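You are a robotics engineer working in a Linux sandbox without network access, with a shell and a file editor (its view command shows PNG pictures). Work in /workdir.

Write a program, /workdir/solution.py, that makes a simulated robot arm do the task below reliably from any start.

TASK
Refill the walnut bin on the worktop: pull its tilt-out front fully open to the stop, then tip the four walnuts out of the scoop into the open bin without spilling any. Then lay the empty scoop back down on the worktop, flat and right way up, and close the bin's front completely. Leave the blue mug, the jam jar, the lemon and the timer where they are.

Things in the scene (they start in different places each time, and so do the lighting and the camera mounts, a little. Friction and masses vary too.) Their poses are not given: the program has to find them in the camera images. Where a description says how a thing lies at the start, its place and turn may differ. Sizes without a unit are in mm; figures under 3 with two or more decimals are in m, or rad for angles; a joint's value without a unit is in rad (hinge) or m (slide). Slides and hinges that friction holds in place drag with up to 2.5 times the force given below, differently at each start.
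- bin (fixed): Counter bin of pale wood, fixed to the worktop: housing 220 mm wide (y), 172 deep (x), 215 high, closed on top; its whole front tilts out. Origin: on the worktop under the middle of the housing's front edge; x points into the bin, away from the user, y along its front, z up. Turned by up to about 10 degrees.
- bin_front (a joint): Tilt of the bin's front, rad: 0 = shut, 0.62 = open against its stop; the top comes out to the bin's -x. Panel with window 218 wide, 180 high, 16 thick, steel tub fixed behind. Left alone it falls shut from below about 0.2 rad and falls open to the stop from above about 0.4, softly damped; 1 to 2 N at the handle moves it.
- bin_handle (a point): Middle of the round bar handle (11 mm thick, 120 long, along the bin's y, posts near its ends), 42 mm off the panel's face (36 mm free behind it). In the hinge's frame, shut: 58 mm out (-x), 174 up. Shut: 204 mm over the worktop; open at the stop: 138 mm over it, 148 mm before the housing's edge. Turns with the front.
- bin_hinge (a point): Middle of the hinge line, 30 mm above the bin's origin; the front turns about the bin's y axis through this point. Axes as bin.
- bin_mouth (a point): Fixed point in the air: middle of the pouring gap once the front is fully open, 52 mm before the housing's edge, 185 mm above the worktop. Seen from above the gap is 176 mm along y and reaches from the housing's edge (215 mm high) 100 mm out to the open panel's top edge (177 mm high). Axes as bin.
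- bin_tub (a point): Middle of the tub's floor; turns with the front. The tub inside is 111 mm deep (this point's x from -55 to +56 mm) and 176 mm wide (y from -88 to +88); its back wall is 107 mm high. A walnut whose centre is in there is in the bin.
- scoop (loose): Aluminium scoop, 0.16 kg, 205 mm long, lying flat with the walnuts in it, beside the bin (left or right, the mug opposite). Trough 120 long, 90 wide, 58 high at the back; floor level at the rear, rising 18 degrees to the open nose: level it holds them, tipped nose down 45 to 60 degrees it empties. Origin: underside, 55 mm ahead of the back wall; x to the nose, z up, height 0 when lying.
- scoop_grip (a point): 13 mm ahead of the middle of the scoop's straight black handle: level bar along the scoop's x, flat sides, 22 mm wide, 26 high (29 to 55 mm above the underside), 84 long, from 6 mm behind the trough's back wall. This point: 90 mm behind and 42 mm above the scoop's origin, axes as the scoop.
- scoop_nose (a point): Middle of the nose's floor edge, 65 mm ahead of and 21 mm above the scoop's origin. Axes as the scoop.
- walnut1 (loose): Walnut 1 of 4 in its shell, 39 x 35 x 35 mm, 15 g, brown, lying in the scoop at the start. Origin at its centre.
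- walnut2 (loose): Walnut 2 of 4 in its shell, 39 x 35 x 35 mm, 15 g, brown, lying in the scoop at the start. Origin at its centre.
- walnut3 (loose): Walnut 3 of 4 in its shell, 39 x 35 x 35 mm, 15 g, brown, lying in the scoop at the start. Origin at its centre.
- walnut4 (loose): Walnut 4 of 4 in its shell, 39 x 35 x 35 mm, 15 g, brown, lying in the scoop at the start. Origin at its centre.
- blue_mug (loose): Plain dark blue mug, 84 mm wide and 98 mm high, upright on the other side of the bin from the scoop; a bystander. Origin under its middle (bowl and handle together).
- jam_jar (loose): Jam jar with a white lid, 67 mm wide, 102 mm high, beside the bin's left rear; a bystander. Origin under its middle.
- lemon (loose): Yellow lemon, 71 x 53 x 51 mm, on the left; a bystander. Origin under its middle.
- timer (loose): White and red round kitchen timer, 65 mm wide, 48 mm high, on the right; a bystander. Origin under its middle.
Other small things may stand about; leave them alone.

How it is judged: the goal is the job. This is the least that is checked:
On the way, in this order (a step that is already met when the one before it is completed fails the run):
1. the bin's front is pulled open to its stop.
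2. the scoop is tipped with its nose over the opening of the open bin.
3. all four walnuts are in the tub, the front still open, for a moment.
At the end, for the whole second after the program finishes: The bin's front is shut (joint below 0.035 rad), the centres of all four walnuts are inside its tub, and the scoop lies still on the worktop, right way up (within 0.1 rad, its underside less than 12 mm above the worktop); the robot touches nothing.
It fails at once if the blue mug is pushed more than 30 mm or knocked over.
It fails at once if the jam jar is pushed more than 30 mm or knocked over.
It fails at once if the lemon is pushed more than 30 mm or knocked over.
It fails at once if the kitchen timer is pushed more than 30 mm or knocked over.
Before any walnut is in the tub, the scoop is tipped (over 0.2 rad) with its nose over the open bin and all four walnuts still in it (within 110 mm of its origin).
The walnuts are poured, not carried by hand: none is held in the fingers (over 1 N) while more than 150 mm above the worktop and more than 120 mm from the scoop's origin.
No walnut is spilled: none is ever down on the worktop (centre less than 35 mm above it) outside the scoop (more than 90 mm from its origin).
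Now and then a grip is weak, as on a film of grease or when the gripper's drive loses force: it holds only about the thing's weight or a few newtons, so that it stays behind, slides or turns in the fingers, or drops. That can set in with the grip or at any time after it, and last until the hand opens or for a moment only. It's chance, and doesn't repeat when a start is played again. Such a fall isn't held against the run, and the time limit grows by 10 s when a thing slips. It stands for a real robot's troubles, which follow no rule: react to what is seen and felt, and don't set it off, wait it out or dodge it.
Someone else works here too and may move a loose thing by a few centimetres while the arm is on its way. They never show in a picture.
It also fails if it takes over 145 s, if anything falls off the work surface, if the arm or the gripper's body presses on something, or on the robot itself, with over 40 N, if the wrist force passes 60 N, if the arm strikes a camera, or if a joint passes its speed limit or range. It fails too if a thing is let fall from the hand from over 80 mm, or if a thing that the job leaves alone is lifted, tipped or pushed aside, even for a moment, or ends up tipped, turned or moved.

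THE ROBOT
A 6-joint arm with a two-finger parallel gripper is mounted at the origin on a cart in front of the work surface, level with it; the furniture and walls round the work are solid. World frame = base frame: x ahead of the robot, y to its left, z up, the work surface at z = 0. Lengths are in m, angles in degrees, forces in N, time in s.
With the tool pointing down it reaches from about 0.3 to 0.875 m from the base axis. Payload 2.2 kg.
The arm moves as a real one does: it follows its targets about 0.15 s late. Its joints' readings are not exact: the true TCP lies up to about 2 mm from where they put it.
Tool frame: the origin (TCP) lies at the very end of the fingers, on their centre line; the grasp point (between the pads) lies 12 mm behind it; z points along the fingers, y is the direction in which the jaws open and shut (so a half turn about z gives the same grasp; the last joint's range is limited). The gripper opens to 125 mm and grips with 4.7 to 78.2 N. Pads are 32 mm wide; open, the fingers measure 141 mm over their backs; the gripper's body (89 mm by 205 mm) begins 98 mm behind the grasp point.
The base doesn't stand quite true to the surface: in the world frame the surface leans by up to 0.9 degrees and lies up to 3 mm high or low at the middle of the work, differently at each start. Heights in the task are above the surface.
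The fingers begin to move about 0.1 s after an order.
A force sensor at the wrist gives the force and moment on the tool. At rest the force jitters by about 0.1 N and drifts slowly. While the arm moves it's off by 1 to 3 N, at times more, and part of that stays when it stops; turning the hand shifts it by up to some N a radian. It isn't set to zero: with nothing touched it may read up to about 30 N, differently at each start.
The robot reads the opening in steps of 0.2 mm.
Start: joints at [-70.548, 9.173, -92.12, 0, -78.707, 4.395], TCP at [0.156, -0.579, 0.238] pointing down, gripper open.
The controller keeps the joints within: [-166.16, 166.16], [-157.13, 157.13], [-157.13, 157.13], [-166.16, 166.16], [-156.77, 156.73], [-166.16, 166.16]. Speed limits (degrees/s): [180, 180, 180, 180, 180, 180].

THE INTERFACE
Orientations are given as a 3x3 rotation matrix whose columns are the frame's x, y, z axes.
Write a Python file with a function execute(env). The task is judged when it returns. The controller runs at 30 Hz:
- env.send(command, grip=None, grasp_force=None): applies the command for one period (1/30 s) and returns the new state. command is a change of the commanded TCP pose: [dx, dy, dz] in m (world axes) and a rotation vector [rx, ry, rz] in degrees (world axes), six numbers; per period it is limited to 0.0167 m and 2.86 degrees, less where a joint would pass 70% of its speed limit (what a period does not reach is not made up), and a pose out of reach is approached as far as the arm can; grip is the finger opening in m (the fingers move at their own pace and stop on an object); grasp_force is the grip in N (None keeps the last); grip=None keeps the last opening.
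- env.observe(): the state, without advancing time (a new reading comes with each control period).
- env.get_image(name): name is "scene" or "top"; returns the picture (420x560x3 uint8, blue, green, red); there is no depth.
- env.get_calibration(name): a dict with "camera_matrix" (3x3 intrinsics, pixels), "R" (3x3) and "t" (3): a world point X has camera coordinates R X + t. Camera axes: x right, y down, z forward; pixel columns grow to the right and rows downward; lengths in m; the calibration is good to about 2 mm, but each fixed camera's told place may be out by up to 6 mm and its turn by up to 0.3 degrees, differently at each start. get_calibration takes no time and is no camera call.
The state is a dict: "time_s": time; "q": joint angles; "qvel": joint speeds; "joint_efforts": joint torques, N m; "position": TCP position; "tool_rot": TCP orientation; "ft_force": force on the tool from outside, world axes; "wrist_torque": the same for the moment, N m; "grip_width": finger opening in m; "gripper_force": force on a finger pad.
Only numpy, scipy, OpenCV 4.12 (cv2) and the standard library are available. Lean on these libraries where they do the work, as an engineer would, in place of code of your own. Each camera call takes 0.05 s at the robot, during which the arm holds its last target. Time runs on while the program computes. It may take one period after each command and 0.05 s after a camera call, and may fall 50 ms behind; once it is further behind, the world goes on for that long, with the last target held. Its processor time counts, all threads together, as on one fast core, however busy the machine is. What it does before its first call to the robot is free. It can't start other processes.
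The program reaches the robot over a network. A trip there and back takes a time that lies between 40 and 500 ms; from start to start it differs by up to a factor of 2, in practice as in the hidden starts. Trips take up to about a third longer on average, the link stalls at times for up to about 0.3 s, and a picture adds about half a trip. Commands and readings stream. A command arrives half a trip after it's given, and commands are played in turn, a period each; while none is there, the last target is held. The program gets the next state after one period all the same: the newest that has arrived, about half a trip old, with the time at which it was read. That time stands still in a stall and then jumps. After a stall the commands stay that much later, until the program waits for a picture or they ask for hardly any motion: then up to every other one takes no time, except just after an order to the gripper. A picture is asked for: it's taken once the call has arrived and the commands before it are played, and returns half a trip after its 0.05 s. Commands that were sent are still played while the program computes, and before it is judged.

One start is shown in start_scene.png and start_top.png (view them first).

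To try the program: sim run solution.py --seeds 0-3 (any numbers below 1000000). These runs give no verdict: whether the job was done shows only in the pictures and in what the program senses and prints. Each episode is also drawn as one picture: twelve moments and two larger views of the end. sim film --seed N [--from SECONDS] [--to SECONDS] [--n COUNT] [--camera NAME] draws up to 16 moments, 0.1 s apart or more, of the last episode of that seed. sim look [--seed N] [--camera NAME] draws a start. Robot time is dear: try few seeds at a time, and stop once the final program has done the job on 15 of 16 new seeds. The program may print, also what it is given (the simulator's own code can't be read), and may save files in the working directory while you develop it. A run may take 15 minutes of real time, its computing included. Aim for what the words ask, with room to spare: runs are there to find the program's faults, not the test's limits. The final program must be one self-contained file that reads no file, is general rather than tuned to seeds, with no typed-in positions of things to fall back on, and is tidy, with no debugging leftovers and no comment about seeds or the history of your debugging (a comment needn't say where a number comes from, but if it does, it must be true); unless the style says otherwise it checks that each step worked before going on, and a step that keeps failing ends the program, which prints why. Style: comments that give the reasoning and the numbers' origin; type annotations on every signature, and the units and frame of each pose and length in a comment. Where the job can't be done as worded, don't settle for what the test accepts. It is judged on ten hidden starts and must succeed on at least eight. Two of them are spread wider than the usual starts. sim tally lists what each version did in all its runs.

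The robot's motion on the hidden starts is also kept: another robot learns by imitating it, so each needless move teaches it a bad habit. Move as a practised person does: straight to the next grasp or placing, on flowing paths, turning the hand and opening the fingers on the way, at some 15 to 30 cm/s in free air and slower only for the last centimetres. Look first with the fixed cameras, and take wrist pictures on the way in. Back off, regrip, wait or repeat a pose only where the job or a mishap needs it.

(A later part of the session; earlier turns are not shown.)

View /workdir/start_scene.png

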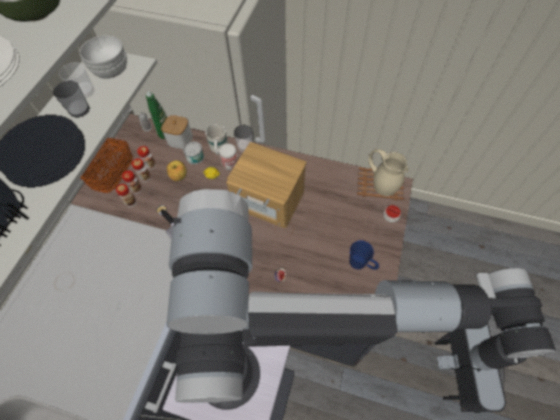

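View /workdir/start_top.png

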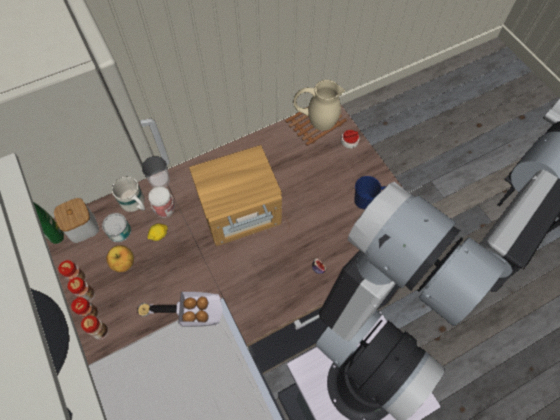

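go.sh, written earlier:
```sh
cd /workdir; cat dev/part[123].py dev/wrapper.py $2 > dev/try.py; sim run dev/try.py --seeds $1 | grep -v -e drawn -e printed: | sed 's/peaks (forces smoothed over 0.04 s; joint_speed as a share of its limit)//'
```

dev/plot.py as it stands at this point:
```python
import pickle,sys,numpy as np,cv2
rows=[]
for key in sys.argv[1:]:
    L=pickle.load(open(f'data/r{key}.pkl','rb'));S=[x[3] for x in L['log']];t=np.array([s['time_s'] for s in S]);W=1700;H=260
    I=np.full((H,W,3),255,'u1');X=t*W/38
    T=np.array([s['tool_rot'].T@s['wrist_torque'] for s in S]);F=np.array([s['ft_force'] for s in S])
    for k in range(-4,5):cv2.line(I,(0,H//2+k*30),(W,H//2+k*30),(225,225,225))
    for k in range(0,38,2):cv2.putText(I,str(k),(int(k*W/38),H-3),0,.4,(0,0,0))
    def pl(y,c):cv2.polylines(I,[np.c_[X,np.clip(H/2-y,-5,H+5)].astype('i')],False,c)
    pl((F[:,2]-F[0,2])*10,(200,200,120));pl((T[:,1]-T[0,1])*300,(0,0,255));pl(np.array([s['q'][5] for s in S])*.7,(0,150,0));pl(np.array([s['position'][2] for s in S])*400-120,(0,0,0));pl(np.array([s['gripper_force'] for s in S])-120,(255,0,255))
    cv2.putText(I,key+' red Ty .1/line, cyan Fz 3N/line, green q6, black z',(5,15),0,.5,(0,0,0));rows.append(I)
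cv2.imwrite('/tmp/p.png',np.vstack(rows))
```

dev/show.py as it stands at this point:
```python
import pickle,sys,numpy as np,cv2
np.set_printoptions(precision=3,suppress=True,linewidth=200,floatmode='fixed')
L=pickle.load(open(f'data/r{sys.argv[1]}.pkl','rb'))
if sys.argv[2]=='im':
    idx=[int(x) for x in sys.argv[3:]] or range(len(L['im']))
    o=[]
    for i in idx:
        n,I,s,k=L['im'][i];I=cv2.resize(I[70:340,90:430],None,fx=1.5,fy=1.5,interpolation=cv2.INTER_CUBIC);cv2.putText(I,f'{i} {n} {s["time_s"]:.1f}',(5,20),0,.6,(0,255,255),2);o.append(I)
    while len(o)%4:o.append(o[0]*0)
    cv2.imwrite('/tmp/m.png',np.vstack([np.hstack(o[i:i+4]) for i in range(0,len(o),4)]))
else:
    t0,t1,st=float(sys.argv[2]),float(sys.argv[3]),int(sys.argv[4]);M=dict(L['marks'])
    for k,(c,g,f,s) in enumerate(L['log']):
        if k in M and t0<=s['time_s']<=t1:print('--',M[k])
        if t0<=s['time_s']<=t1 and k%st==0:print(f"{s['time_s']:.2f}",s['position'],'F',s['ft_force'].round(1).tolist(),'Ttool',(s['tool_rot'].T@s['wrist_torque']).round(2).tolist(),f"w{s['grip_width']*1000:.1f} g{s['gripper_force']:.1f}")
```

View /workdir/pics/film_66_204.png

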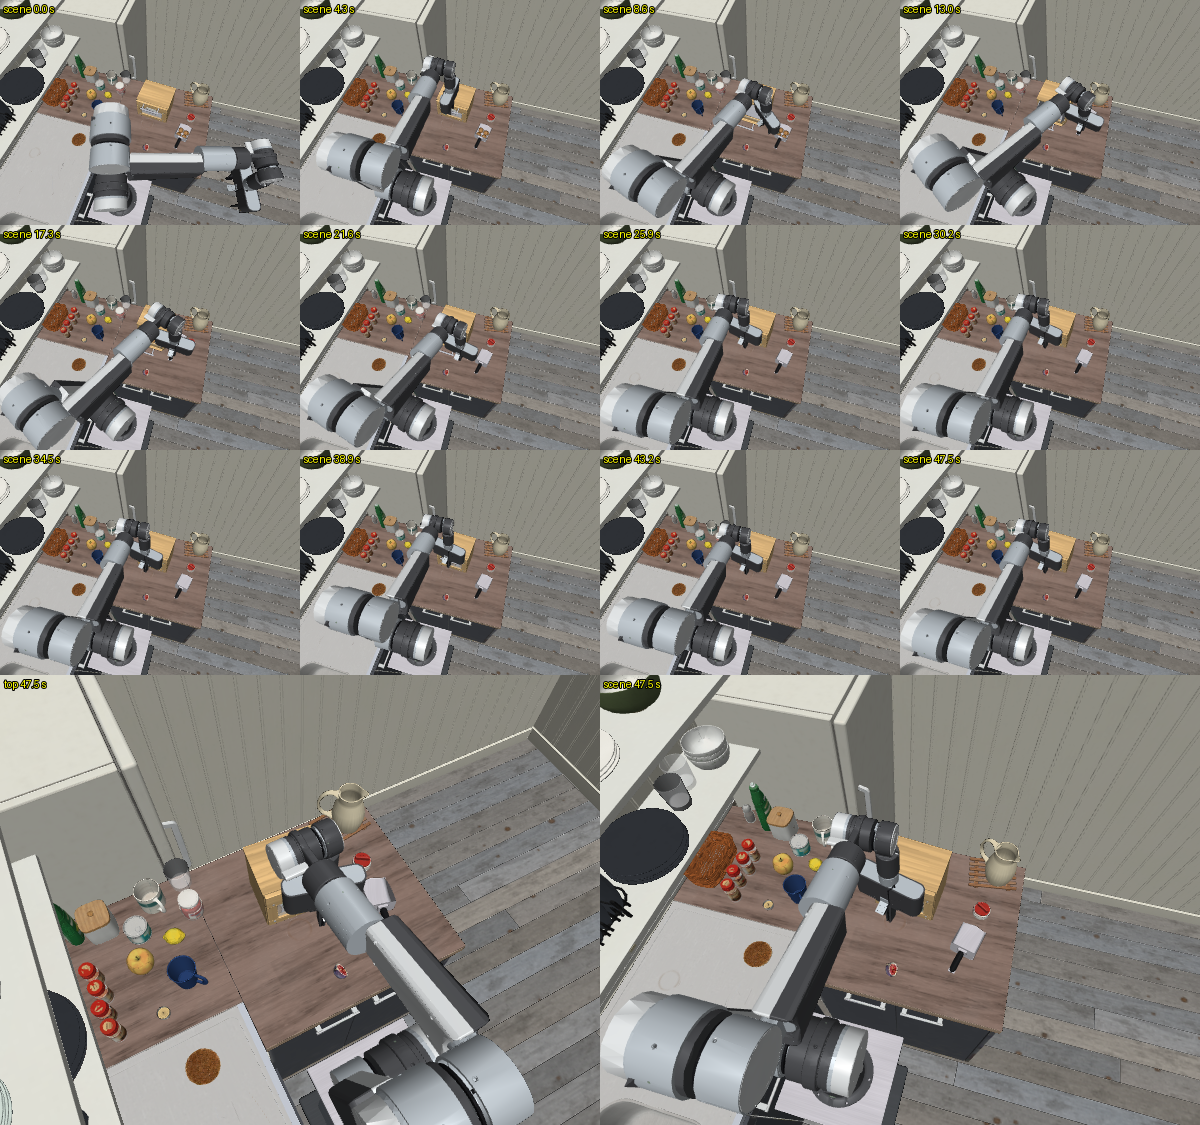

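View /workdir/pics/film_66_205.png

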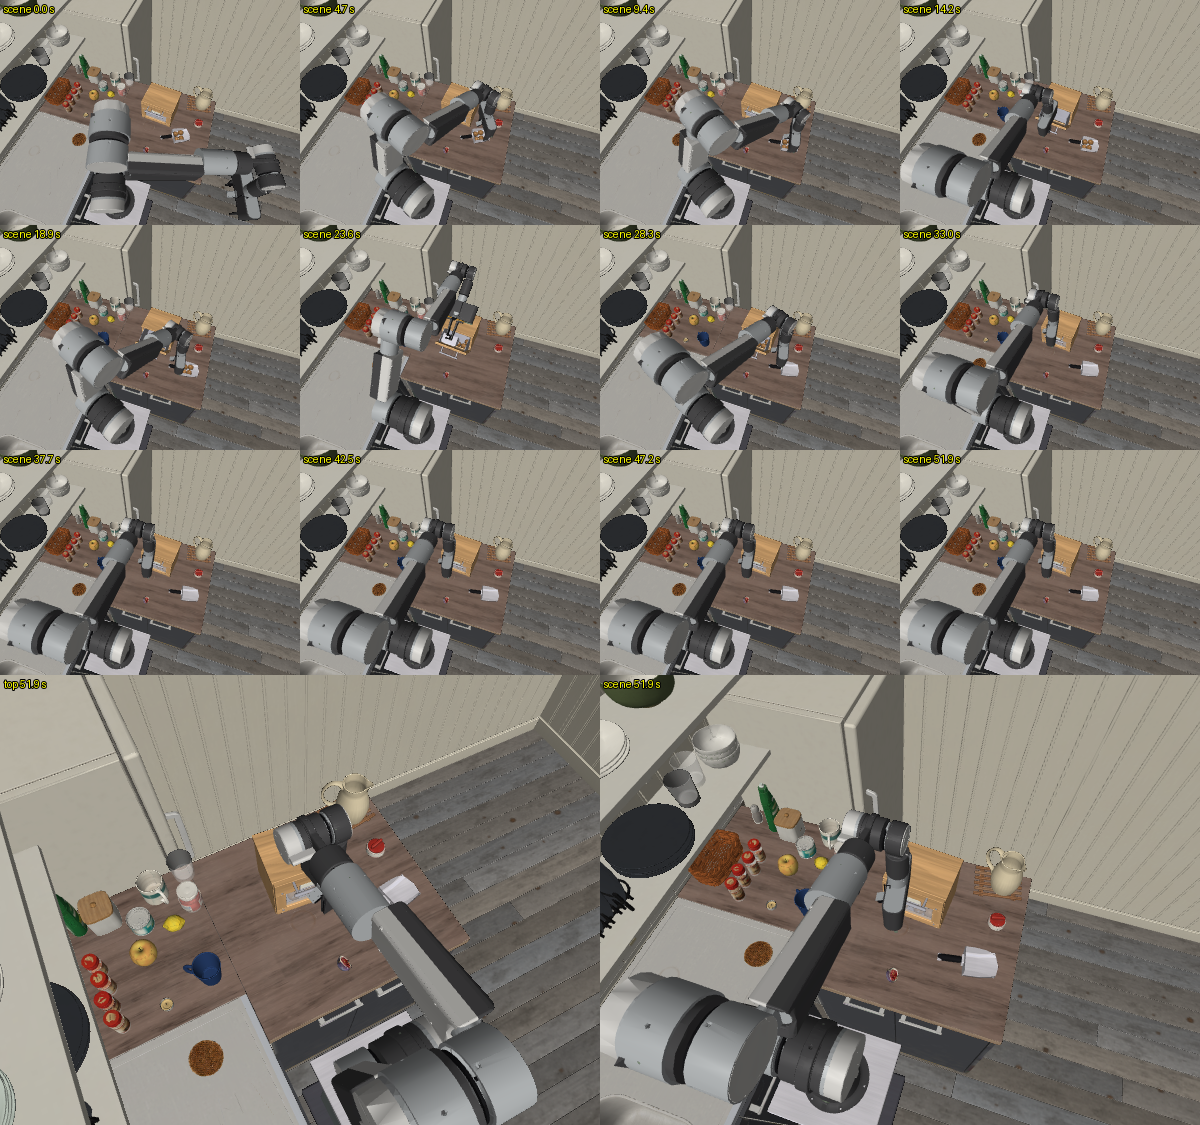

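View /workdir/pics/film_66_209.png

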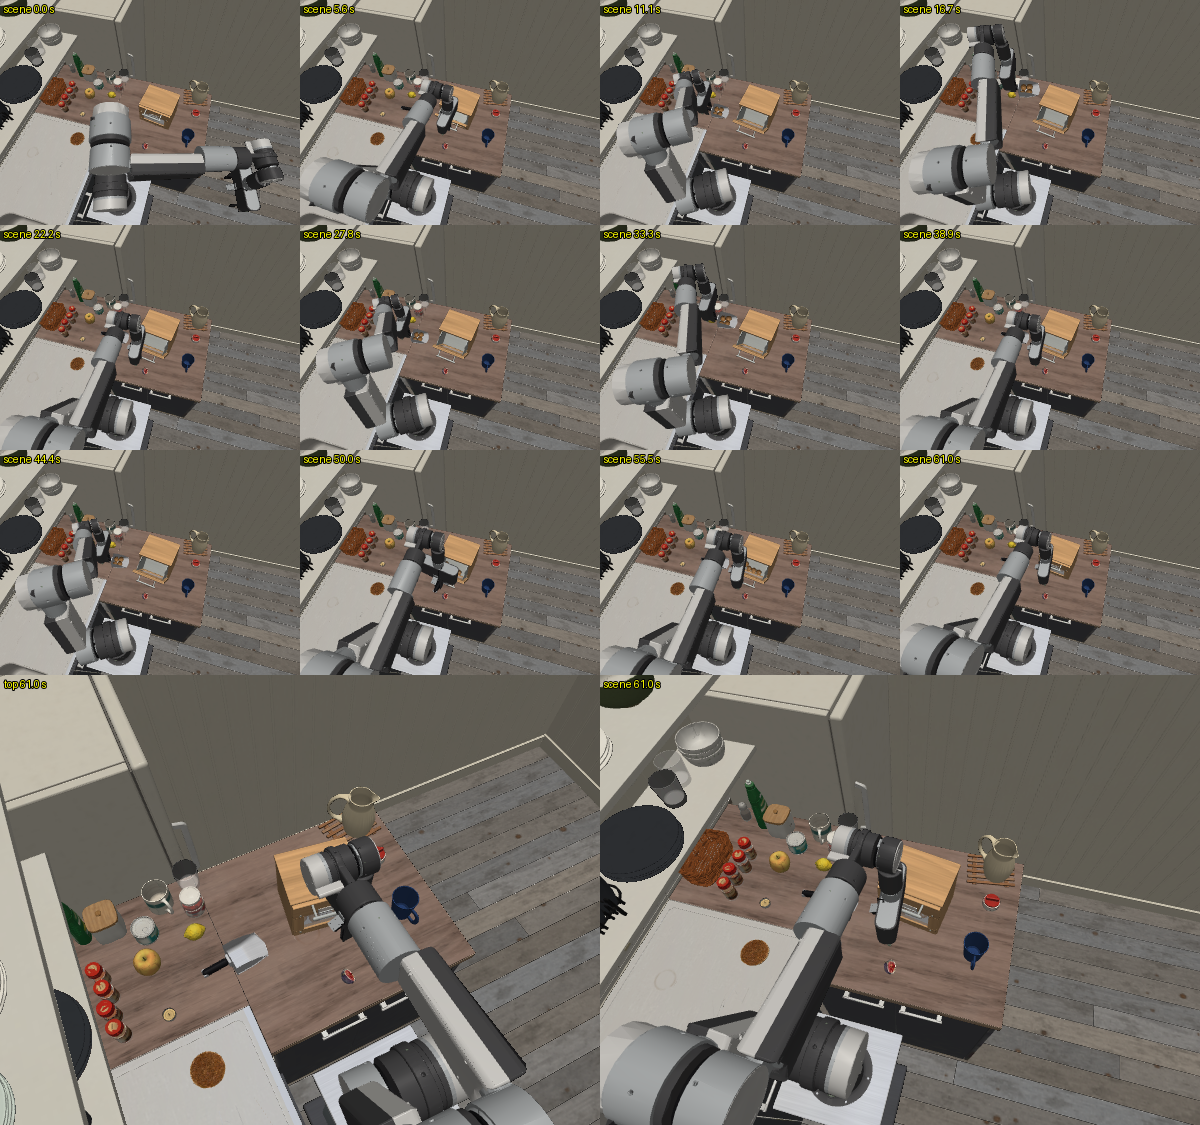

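```bash
cd /workdir && sh dev/go.sh 204-205; sh dev/go.sh 209; cat dev/t13.py dev/wrapper.py
```

```text
seed 204: ran (47.36 s, 0.39 s of it while the program computed)
  : {'wrist_N': 6.91, 'joint_speed': 0.51}
    key 224929
    scoop ['scene', 'top'] [ 0.528  -0.2941 -0.235 ] [0.63 0.96] [0.59 1.  ] 0.16
    tilt 0.6 0.7
    scoop ['scene'] [ 0.529  -0.2956 -0.2477] [0.49 0.91] [1.   0.71] 0.145
    plan [10.  0. 15.]
    heft 0.152 2.6 0.021866999999999998
    sag 0.06682073562910983 0.36051573666377645
    tilt 0.62 0.89
    tub 31.9
    scoop ['scene', 'top'] [ 0.5284 -0.2993 -0.2511] [0.51 0.98] [1.   0.88] 0.0
    tilt 0.1 0.11
    tilt 0.1 0.11
    tilt 0.11 0.11
    tilt 0.02 0.12
    tilt 0.02 0.11
    tilt 0.11 0.11
    tilt 0.02 0.12
    tilt 0.02 0.12
    tilt 0.02 0.12
    tilt 0.1 0.11
    Stopped: the front is not seen to shut.
seed 205: stopped at 12.27 s: the force at the wrist passed 60 N (12.27 s, 0.44 s of it while the program computed)
  : {'wrist_N': 61.52, 'joint_speed': 0.23}
    key 237381
    scoop ['scene', 'top'] [ 0.5272 -0.2593 -1.073 ] [0.56 0.96] [1. 1.] 0.18
    tilt 0.1 0.37
    scoop ['scene', 'top'] [ 0.5231 -0.2557 -1.0962] [0.43 0.92] [1.   0.63] 0.284
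    clear Hold(lean=np.float64(0.0), turn=0.0, by_trough=True) [-0.025  -0.075   0.     -0.3491  0.    ]
    heft -0.044 1.69 0.090029
2 run
seed 209: ran (44.82 s, 0.7 s of it while the program computed)
  : {'wrist_N': 11.7, 'joint_speed': 0.46}
    key 236054
    scoop ['scene', 'top'] [ 0.5583  0.1854 -1.5035] [0.83 0.94] [1. 1.] 0.246
    tilt 0.61 0.87
    scoop ['scene', 'top'] [ 0.5579  0.1869 -1.5053] [0.81 0.92] [0.72 1.  ] 0.182
    plan [0. 0. 0.]
    heft 0.136 2.2 0.021866999999999998
    Laying the scoop down, since the scoop has turned in the fingers.
    sag 0.7194608389766756 0
    tilt 0.6 0.69
    tub 0.0
    scoop ['scene', 'top'] [ 0.5556  0.1845 -1.4987] [0.8  0.95] [1. 1.] 0.245
    Trying again, since there are walnuts left in the scoop.
    tilt 0.61 0.86
    scoop ['scene', 'top'] [ 0.5565  0.1868 -1.4844] [0.71 0.93] [0.7 1. ] 0.192
    plan [ 0.  0. -0.]
    heft 0.14 2.19 0.021866999999999998
    sag 0.6644098035641889 0.3710046946768304
    tilt 0.61 0.83
    tub 57.1
    scoop ['scene', 'top'] [ 0.5534  0.183  -1.4759] [0.77 0.94] [1. 1.] 0.0
    tilt 0.0 0.84
    Done: walnuts show in the tub, the scoop lies empty, and the front is shut.
1 run
import pickle,sys,glob
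exec(open('dev/part1.py').read()+open('dev/part2.py').read()+open('dev/part3.py').read())
class R:
    def collision(s):return None
    state=property(lambda s:s.states[-1])
for f in sorted(glob.glob('data/r*.pkl')):
    L=pickle.load(open(f,'rb'));M={}
    for k,m in L['marks']:M.setdefault(m,k)
    if 'carry' not in M:continue
    r=R();r.states=[L['log'][0][3],L['log'][M['carry']-1][3]];Rr=r.state['tool_rot']
    later=L['log'][M.get('back',M['carry'])-2][3]['tool_rot'];turn=0 if later[2,0]<Rr[2,0] else np.pi
    lean=np.arcsin(Rr[2,0]*np.cos(turn));c=Carry(r,Hold(lean,turn));c.load=.14
    for k in range(M['carry'],M['laid']-8):
        s=L['log'][k][3]
        if s['time_s']>r.state['time_s']:r.states.append(s)
        if k==M.get('back'):c.turn_back()
        t=c.outward_trouble() if k<M.get('back',1e9) else c.return_trouble()
        if t:print('  ',t,s['time_s']);break
    print(f,round(np.degrees(lean)),round(c.dbg,2),round(getattr(c,'dbg2',0),2))


# ---- development wrapper
_execute = execute
_L = {'log': [], 'im': [], 'marks': []}
def mark(m):
    _L['marks'].append((len(_L['log']), m))
class _Env:
    def __init__(s, e): s.e = e
    def send(s, c, grip=None, grasp_force=None):
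        st = s.e.send(c, grip, grasp_force); _L['log'].append((np.array(c), grip, grasp_force, st)); return st
    def observe(s): return s.e.observe()
    def get_calibration(s, n): return s.e.get_calibration(n)
    def get_image(s, n):
        i = s.e.get_image(n); _L['im'].append((n, i, s.e.observe(), len(_L['log']))); return i
def execute(env):
    import pickle, traceback
    np.set_printoptions(precision=4, suppress=True, linewidth=160)
    _L['cal'] = {n: env.get_calibration(n) for n in ('scene', 'top')}
    key = int(abs(_L['cal']['top']['t'][0]) * 1e6); print('key', key)
    try: _execute(_Env(env))
    except Exception: print(traceback.format_exc())
    finally: pickle.dump(_L, open('/workdir/data/r%d.pkl' % key, 'wb'))
```

```bash
cd /workdir && python3 dev/show.py 237381 8 12.3 0.2; cat dev/show.py; cat > /tmp/b.py <<'E'
import pickle,sys
exec(open('dev/part1.py').read())
o=[]
for key,idx in ((237381,(0,1,2,3)),(224929,(0,1,-2,-1))):
    L=pickle.load(open(f'data/r{key}.pkl','rb'));C={n:Camera(n,c) for n,c in L['cal'].items()}
    V=[View(C[n],I,np.radians(s['q']),s['grip_width']) for n,I,s,k in L['im']];print([find_bin_in(v) for v in V[:2]]);b=find_bin(V[:2]);r=[]
    for i in idx:
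        v=V[i];c=v.camera.project(to_world(b,(0,0,.17))[0])-60
        W=lambda im:cv2.warpAffine(im,np.c_[np.eye(2)/4,c],(480,480),flags=cv2.INTER_CUBIC|cv2.WARP_INVERSE_MAP)
        I=W(L['im'][i][1]);J=cv2.cvtColor(np.uint8(W(v.pale_wood*(.5+.5*v.clear_of_arm)).clip(0,1)*255),cv2.COLOR_GRAY2BGR)
        for t,col in((0,(0,255,0)),(.1,(0,0,255))):
            for p in (v.camera.project(panel_edge(b,t))-c)*4:
                for X in(I,J):cv2.circle(X,tuple(map(int,p)),1,col)
        r.append(np.vstack([I,J]))
    o.append(np.hstack(r))
cv2.imwrite('/tmp/m.png',np.vstack(o))
E
cp data/r237381.pkl /tmp/ ; python3 /tmp/b.py
```

View /tmp/m.png

```text
import pickle,sys,numpy as np,cv2
np.set_printoptions(precision=3,suppress=True,linewidth=200,floatmode='fixed')
L=pickle.load(open(f'data/r{sys.argv[1]}.pkl','rb'))
if sys.argv[2]=='im':
    idx=[int(x) for x in sys.argv[3:]] or range(len(L['im']))
    o=[]
    for i in idx:
        n,I,s,k=L['im'][i];I=cv2.resize(I[70:340,90:430],None,fx=1.5,fy=1.5,interpolation=cv2.INTER_CUBIC);cv2.putText(I,f'{i} {n} {s["time_s"]:.1f}',(5,20),0,.6,(0,255,255),2);o.append(I)
    while len(o)%4:o.append(o[0]*0)
    cv2.imwrite('/tmp/m.png',np.vstack([np.hstack(o[i:i+4]) for i in range(0,len(o),4)]))
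else:
    t0,t1,st=float(sys.argv[2]),float(sys.argv[3]),int(sys.argv[4]);M=dict(L['marks'])
    for k,(c,g,f,s) in enumerate(L['log']):
        if k in M and t0<=s['time_s']<=t1:print('--',M[k])
        if t0<=s['time_s']<=t1 and k%st==0:print(f"{s['time_s']:.2f}",s['position'],'F',s['ft_force'].round(1).tolist(),'Ttool',(s['tool_rot'].T@s['wrist_torque']).round(2).tolist(),f"w{s['grip_width']*1000:.1f} g{s['gripper_force']:.1f}")
[(array([ 0.58783223, -0.06079114,  0.        , -0.10229076,  0.        ]), np.float64(0.5173141360282898)), (array([ 0.59061886, -0.062264  ,  0.        , -0.07119588,  0.        ]), np.float64(0.5264102220535278))]
[(array([ 0.58468873, -0.05186409,  0.        , -0.09366051,  0.        ]), np.float64(0.5456706881523132)), (array([ 0.59328811, -0.0518932 ,  0.        , -0.0839607 ,  0.        ]), np.float64(0.6297948956489563))]
Traceback (most recent call last):
  File "/workdir/dev/show.py", line 12, in <module>
    t0,t1,st=float(sys.argv[2]),float(sys.argv[3]),int(sys.argv[4]);M=dict(L['marks'])
                                                   ~~~^^^^^^^^^^^^^
ValueError: invalid literal for int() with base 10: '0.2'
```

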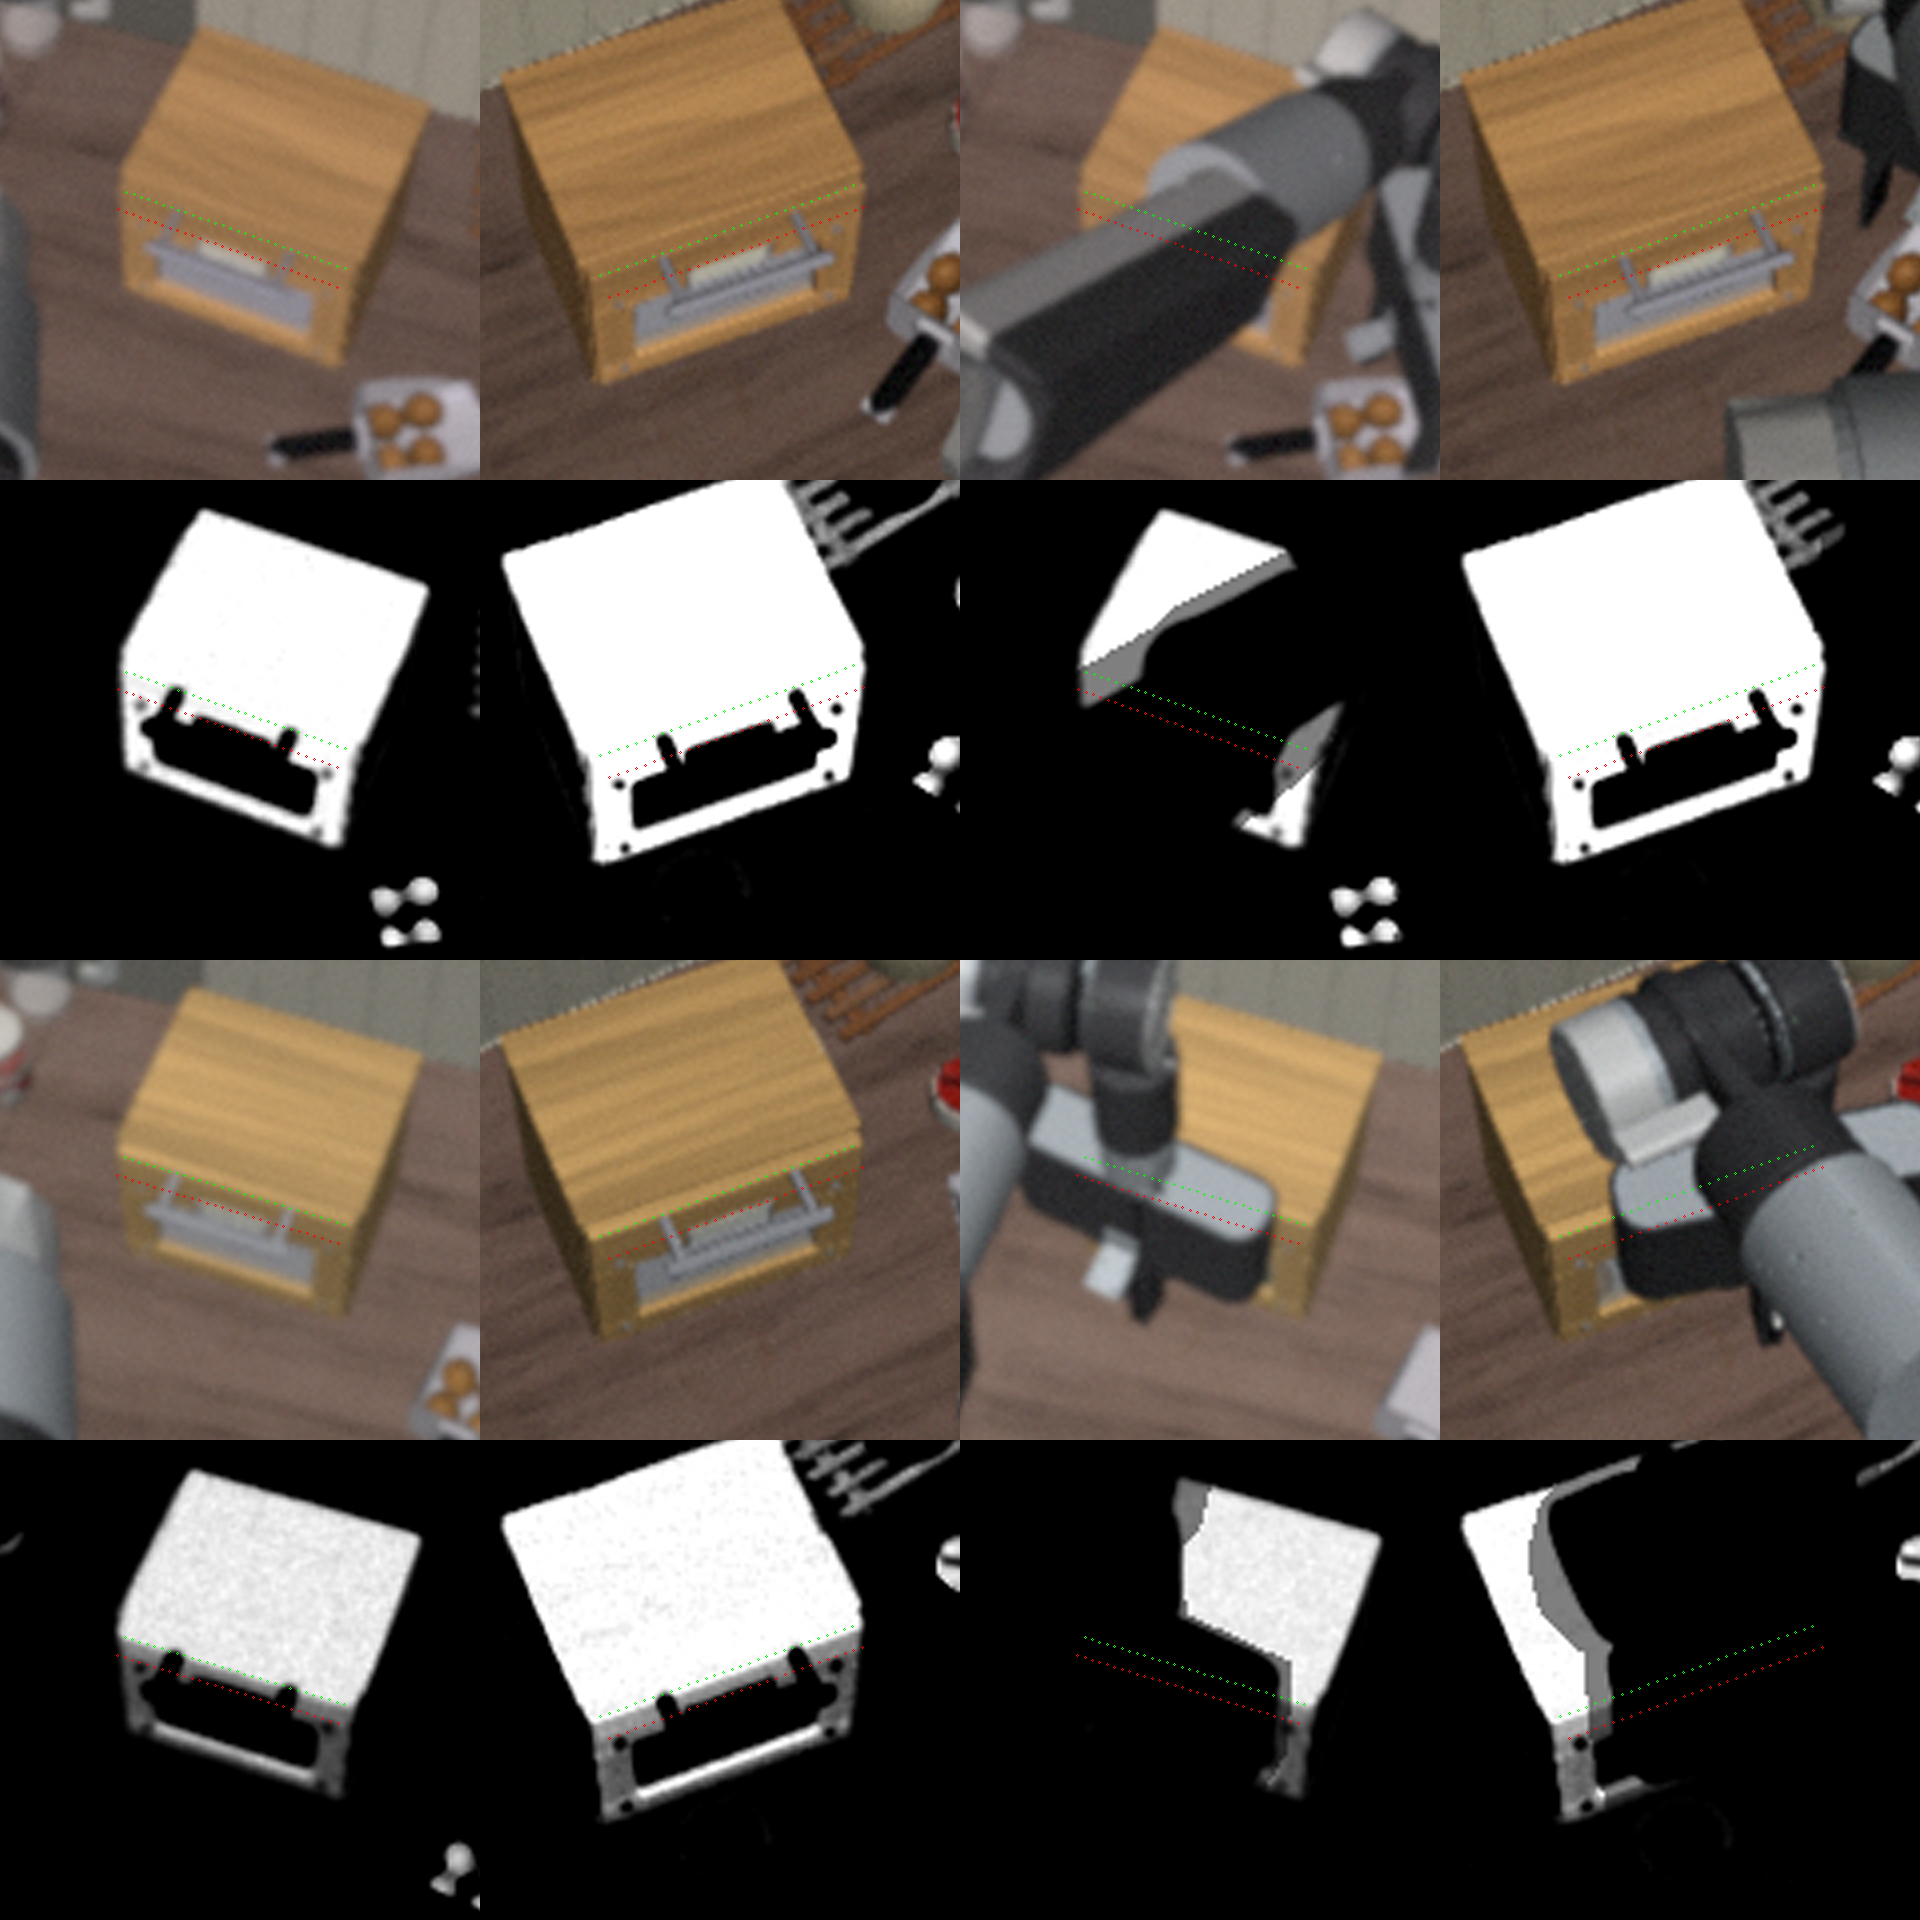

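```bash
cd /workdir && python3 dev/show.py 237381 11.2 12.3 3; cat > /tmp/c.py <<'E'
import pickle,sys,glob
exec(open('dev/part1.py').read()+open('dev/part2.py').read()+open('dev/part3.py').read())
import matplotlib;matplotlib.use('Agg');import matplotlib.pyplot as P
class R:
    def collision(s):return None
    state=property(lambda s:s.states[-1])
L=pickle.load(open('data/r236054.pkl','rb'));ms=[k for k,m in L['marks'] if m=='carry']
f,ax=P.subplots(4,2,figsize=(16,12))
for j,k0 in enumerate(ms):
    S=[l[3] for l in L['log'][k0-20:k0+110]];t=np.array([s['time_s'] for s in S]);S=[s for s,d in zip(S,np.diff(t,prepend=0)) if d>0];t=np.array([s['time_s'] for s in S])
    r=R();r.states=[L['log'][0][3]]+S;c=Carry(r,Hold(0,0));c.first=1
    pl,m=c.leg();ax[0,j].plot(t,c.moments(S),'.-');P_=np.array([s['position'] for s in S]);ax[0,j].plot([t[np.linalg.norm(P_-p,axis=1).argmin()] for p in pl],m,'r.-')
    ax[1,j].plot(t,np.gradient(P_,t,axis=0));ax[2,j].plot(t,[s['ft_force']-S[0]['ft_force'] for s in S]);ax[3,j].plot(t,[s['q']-S[0]['q'] for s in S])
P.savefig('/tmp/m.png')
E
python3 /tmp/c.py; python3 dev/t13.py
```

```text
11.26 [ 0.504 -0.217  0.240] F [3.8, -3.6, -2.8] Ttool [-0.04, 0.12, 0.16] w40.0 g0.0
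11.36 [ 0.505 -0.190  0.238] F [5.4, -2.7, -4.7] Ttool [-0.05, 0.11, 0.15] w40.0 g0.0
11.46 [ 0.507 -0.163  0.236] F [5.2, -3.3, -4.1] Ttool [-0.04, 0.11, 0.16] w40.0 g0.0
11.56 [ 0.508 -0.136  0.235] F [3.5, -3.4, -6.4] Ttool [-0.04, 0.1, 0.15] w40.0 g0.0
11.66 [ 0.509 -0.110  0.233] F [4.8, -2.1, -4.7] Ttool [-0.05, 0.08, 0.17] w40.0 g0.0
11.76 [ 0.510 -0.086  0.231] F [4.0, -2.0, -4.5] Ttool [-0.04, 0.01, 0.16] w40.0 g0.0
11.86 [ 0.511 -0.068  0.227] F [4.3, -1.2, -3.3] Ttool [-0.04, -0.03, 0.14] w40.0 g0.0
11.95 [ 0.512 -0.060  0.222] F [3.6, -2.1, -3.6] Ttool [-0.08, 0.01, 0.14] w40.0 g0.0
12.06 [ 0.512 -0.057  0.213] F [4.1, -3.8, -3.6] Ttool [-0.04, 0.09, 0.15] w40.0 g0.0
Traceback (most recent call last):
  File "/tmp/c.py", line 3, in <module>
    import matplotlib;matplotlib.use('Agg');import matplotlib.pyplot as P
    ^^^^^^^^^^^^^^^^^
ModuleNotFoundError: No module named 'matplotlib'
Traceback (most recent call last):
  File "/workdir/dev/t13.py", line 17, in <module>
    t=c.outward_trouble() if k<M.get('back',1e9) else c.return_trouble()
      ~~~~~~~~~~~~~~~~~^^
  File "<string>", line 971, in outward_trouble
AttributeError: 'R' object has no attribute 'target'
```

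```bash
cd /workdir && cat > /tmp/c.py <<'E'
import pickle,sys,glob
exec(open('dev/part1.py').read()+open('dev/part2.py').read()+open('dev/part3.py').read())
class R:
    def collision(s):return None
    state=property(lambda s:s.states[-1])
def panel(series,title):
    I=np.full((280,800,3),255,np.uint8);ts=np.hstack([t for t,y in series]);ys=np.hstack([y for t,y in series]);cols=[(255,0,0),(0,0,255),(0,160,0),(0,160,160),(160,0,160),(0,0,0)]
    for (t,y),c in zip(series,cols):cv2.polylines(I,[np.int32(np.c_[(t-ts.min())/np.ptp(ts)*790+5,270-(y-ys.min())/np.ptp(ys)*250])],False,c,1,cv2.LINE_AA)
    cv2.putText(I,f'{title} t {ts.min():.1f}-{ts.max():.1f} y {ys.min():.3f}..{ys.max():.3f}',(5,14),0,.5,(0,0,0));return I
L=pickle.load(open('data/r236054.pkl','rb'));ms=[k for k,m in L['marks'] if m=='carry'];o=[]
for j,k0 in enumerate(ms):
    S=[l[3] for l in L['log'][k0-5:k0+80]];t=np.array([s['time_s'] for s in S]);S=[s for s,d in zip(S,np.diff(t,prepend=0)) if d>0];t=np.array([s['time_s'] for s in S])
    r=R();r.states=[L['log'][0][3]]+S;c=Carry(r,Hold(0,0));c.first=1
    pl,m=c.leg();P_=np.array([s['position'] for s in S])
    o.append(np.vstack([panel([(t,c.moments(S)),(np.array([t[np.linalg.norm(P_-p,axis=1).argmin()] for p in pl]),m)],'M'),panel([(t,v) for v in np.gradient(P_,t,axis=0).T],'v'),panel([(t,v) for v in np.array([s['ft_force']-S[0]['ft_force'] for s in S]).T],'F'),panel([(t,v) for v in np.array([s['q']-S[0]['q'] for s in S]).T],'q')]))
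cv2.imwrite('/tmp/m.png',np.hstack(o))
E
python3 /tmp/c.py; cat dev/inj.py
```

View /tmp/m.png

```text

# ---- injected weak grips: the drive's force is cut, and the reading hides it as grease would
_MODE = MODE
_send = _Env.send
_st = {'on': False, 'done': False}
def _weak(s, c, grip=None, grasp_force=None):
    M = dict((m, k) for k, m in _L['marks']); n = len(_L['log'])
    if not _st['done'] and not _st['on']:
        if _MODE == 'lift': _st['on'] = grip == 0 and grasp_force == 60
        if _MODE == 'back': _st['on'] = 'back' in M and n > M['back'] + 25
        if _MODE == 'pour': _st['on'] = 'back' in M
        if _st['on']: print('WEAK at', s.e.observe()['time_s'])
    if _st['on'] and grip > 0.03: _st.update(on=False, done=True)
    if _st['on']:
        # chatter the fingers so that the scoop creeps round
        st = dict(_send(s, c, 0.0224 if n % 6 < 1 else 0.0, 4.7)); st['gripper_force'] = grasp_force; return st
    return _send(s, c, grip, grasp_force)
_Env.send = _weak
```

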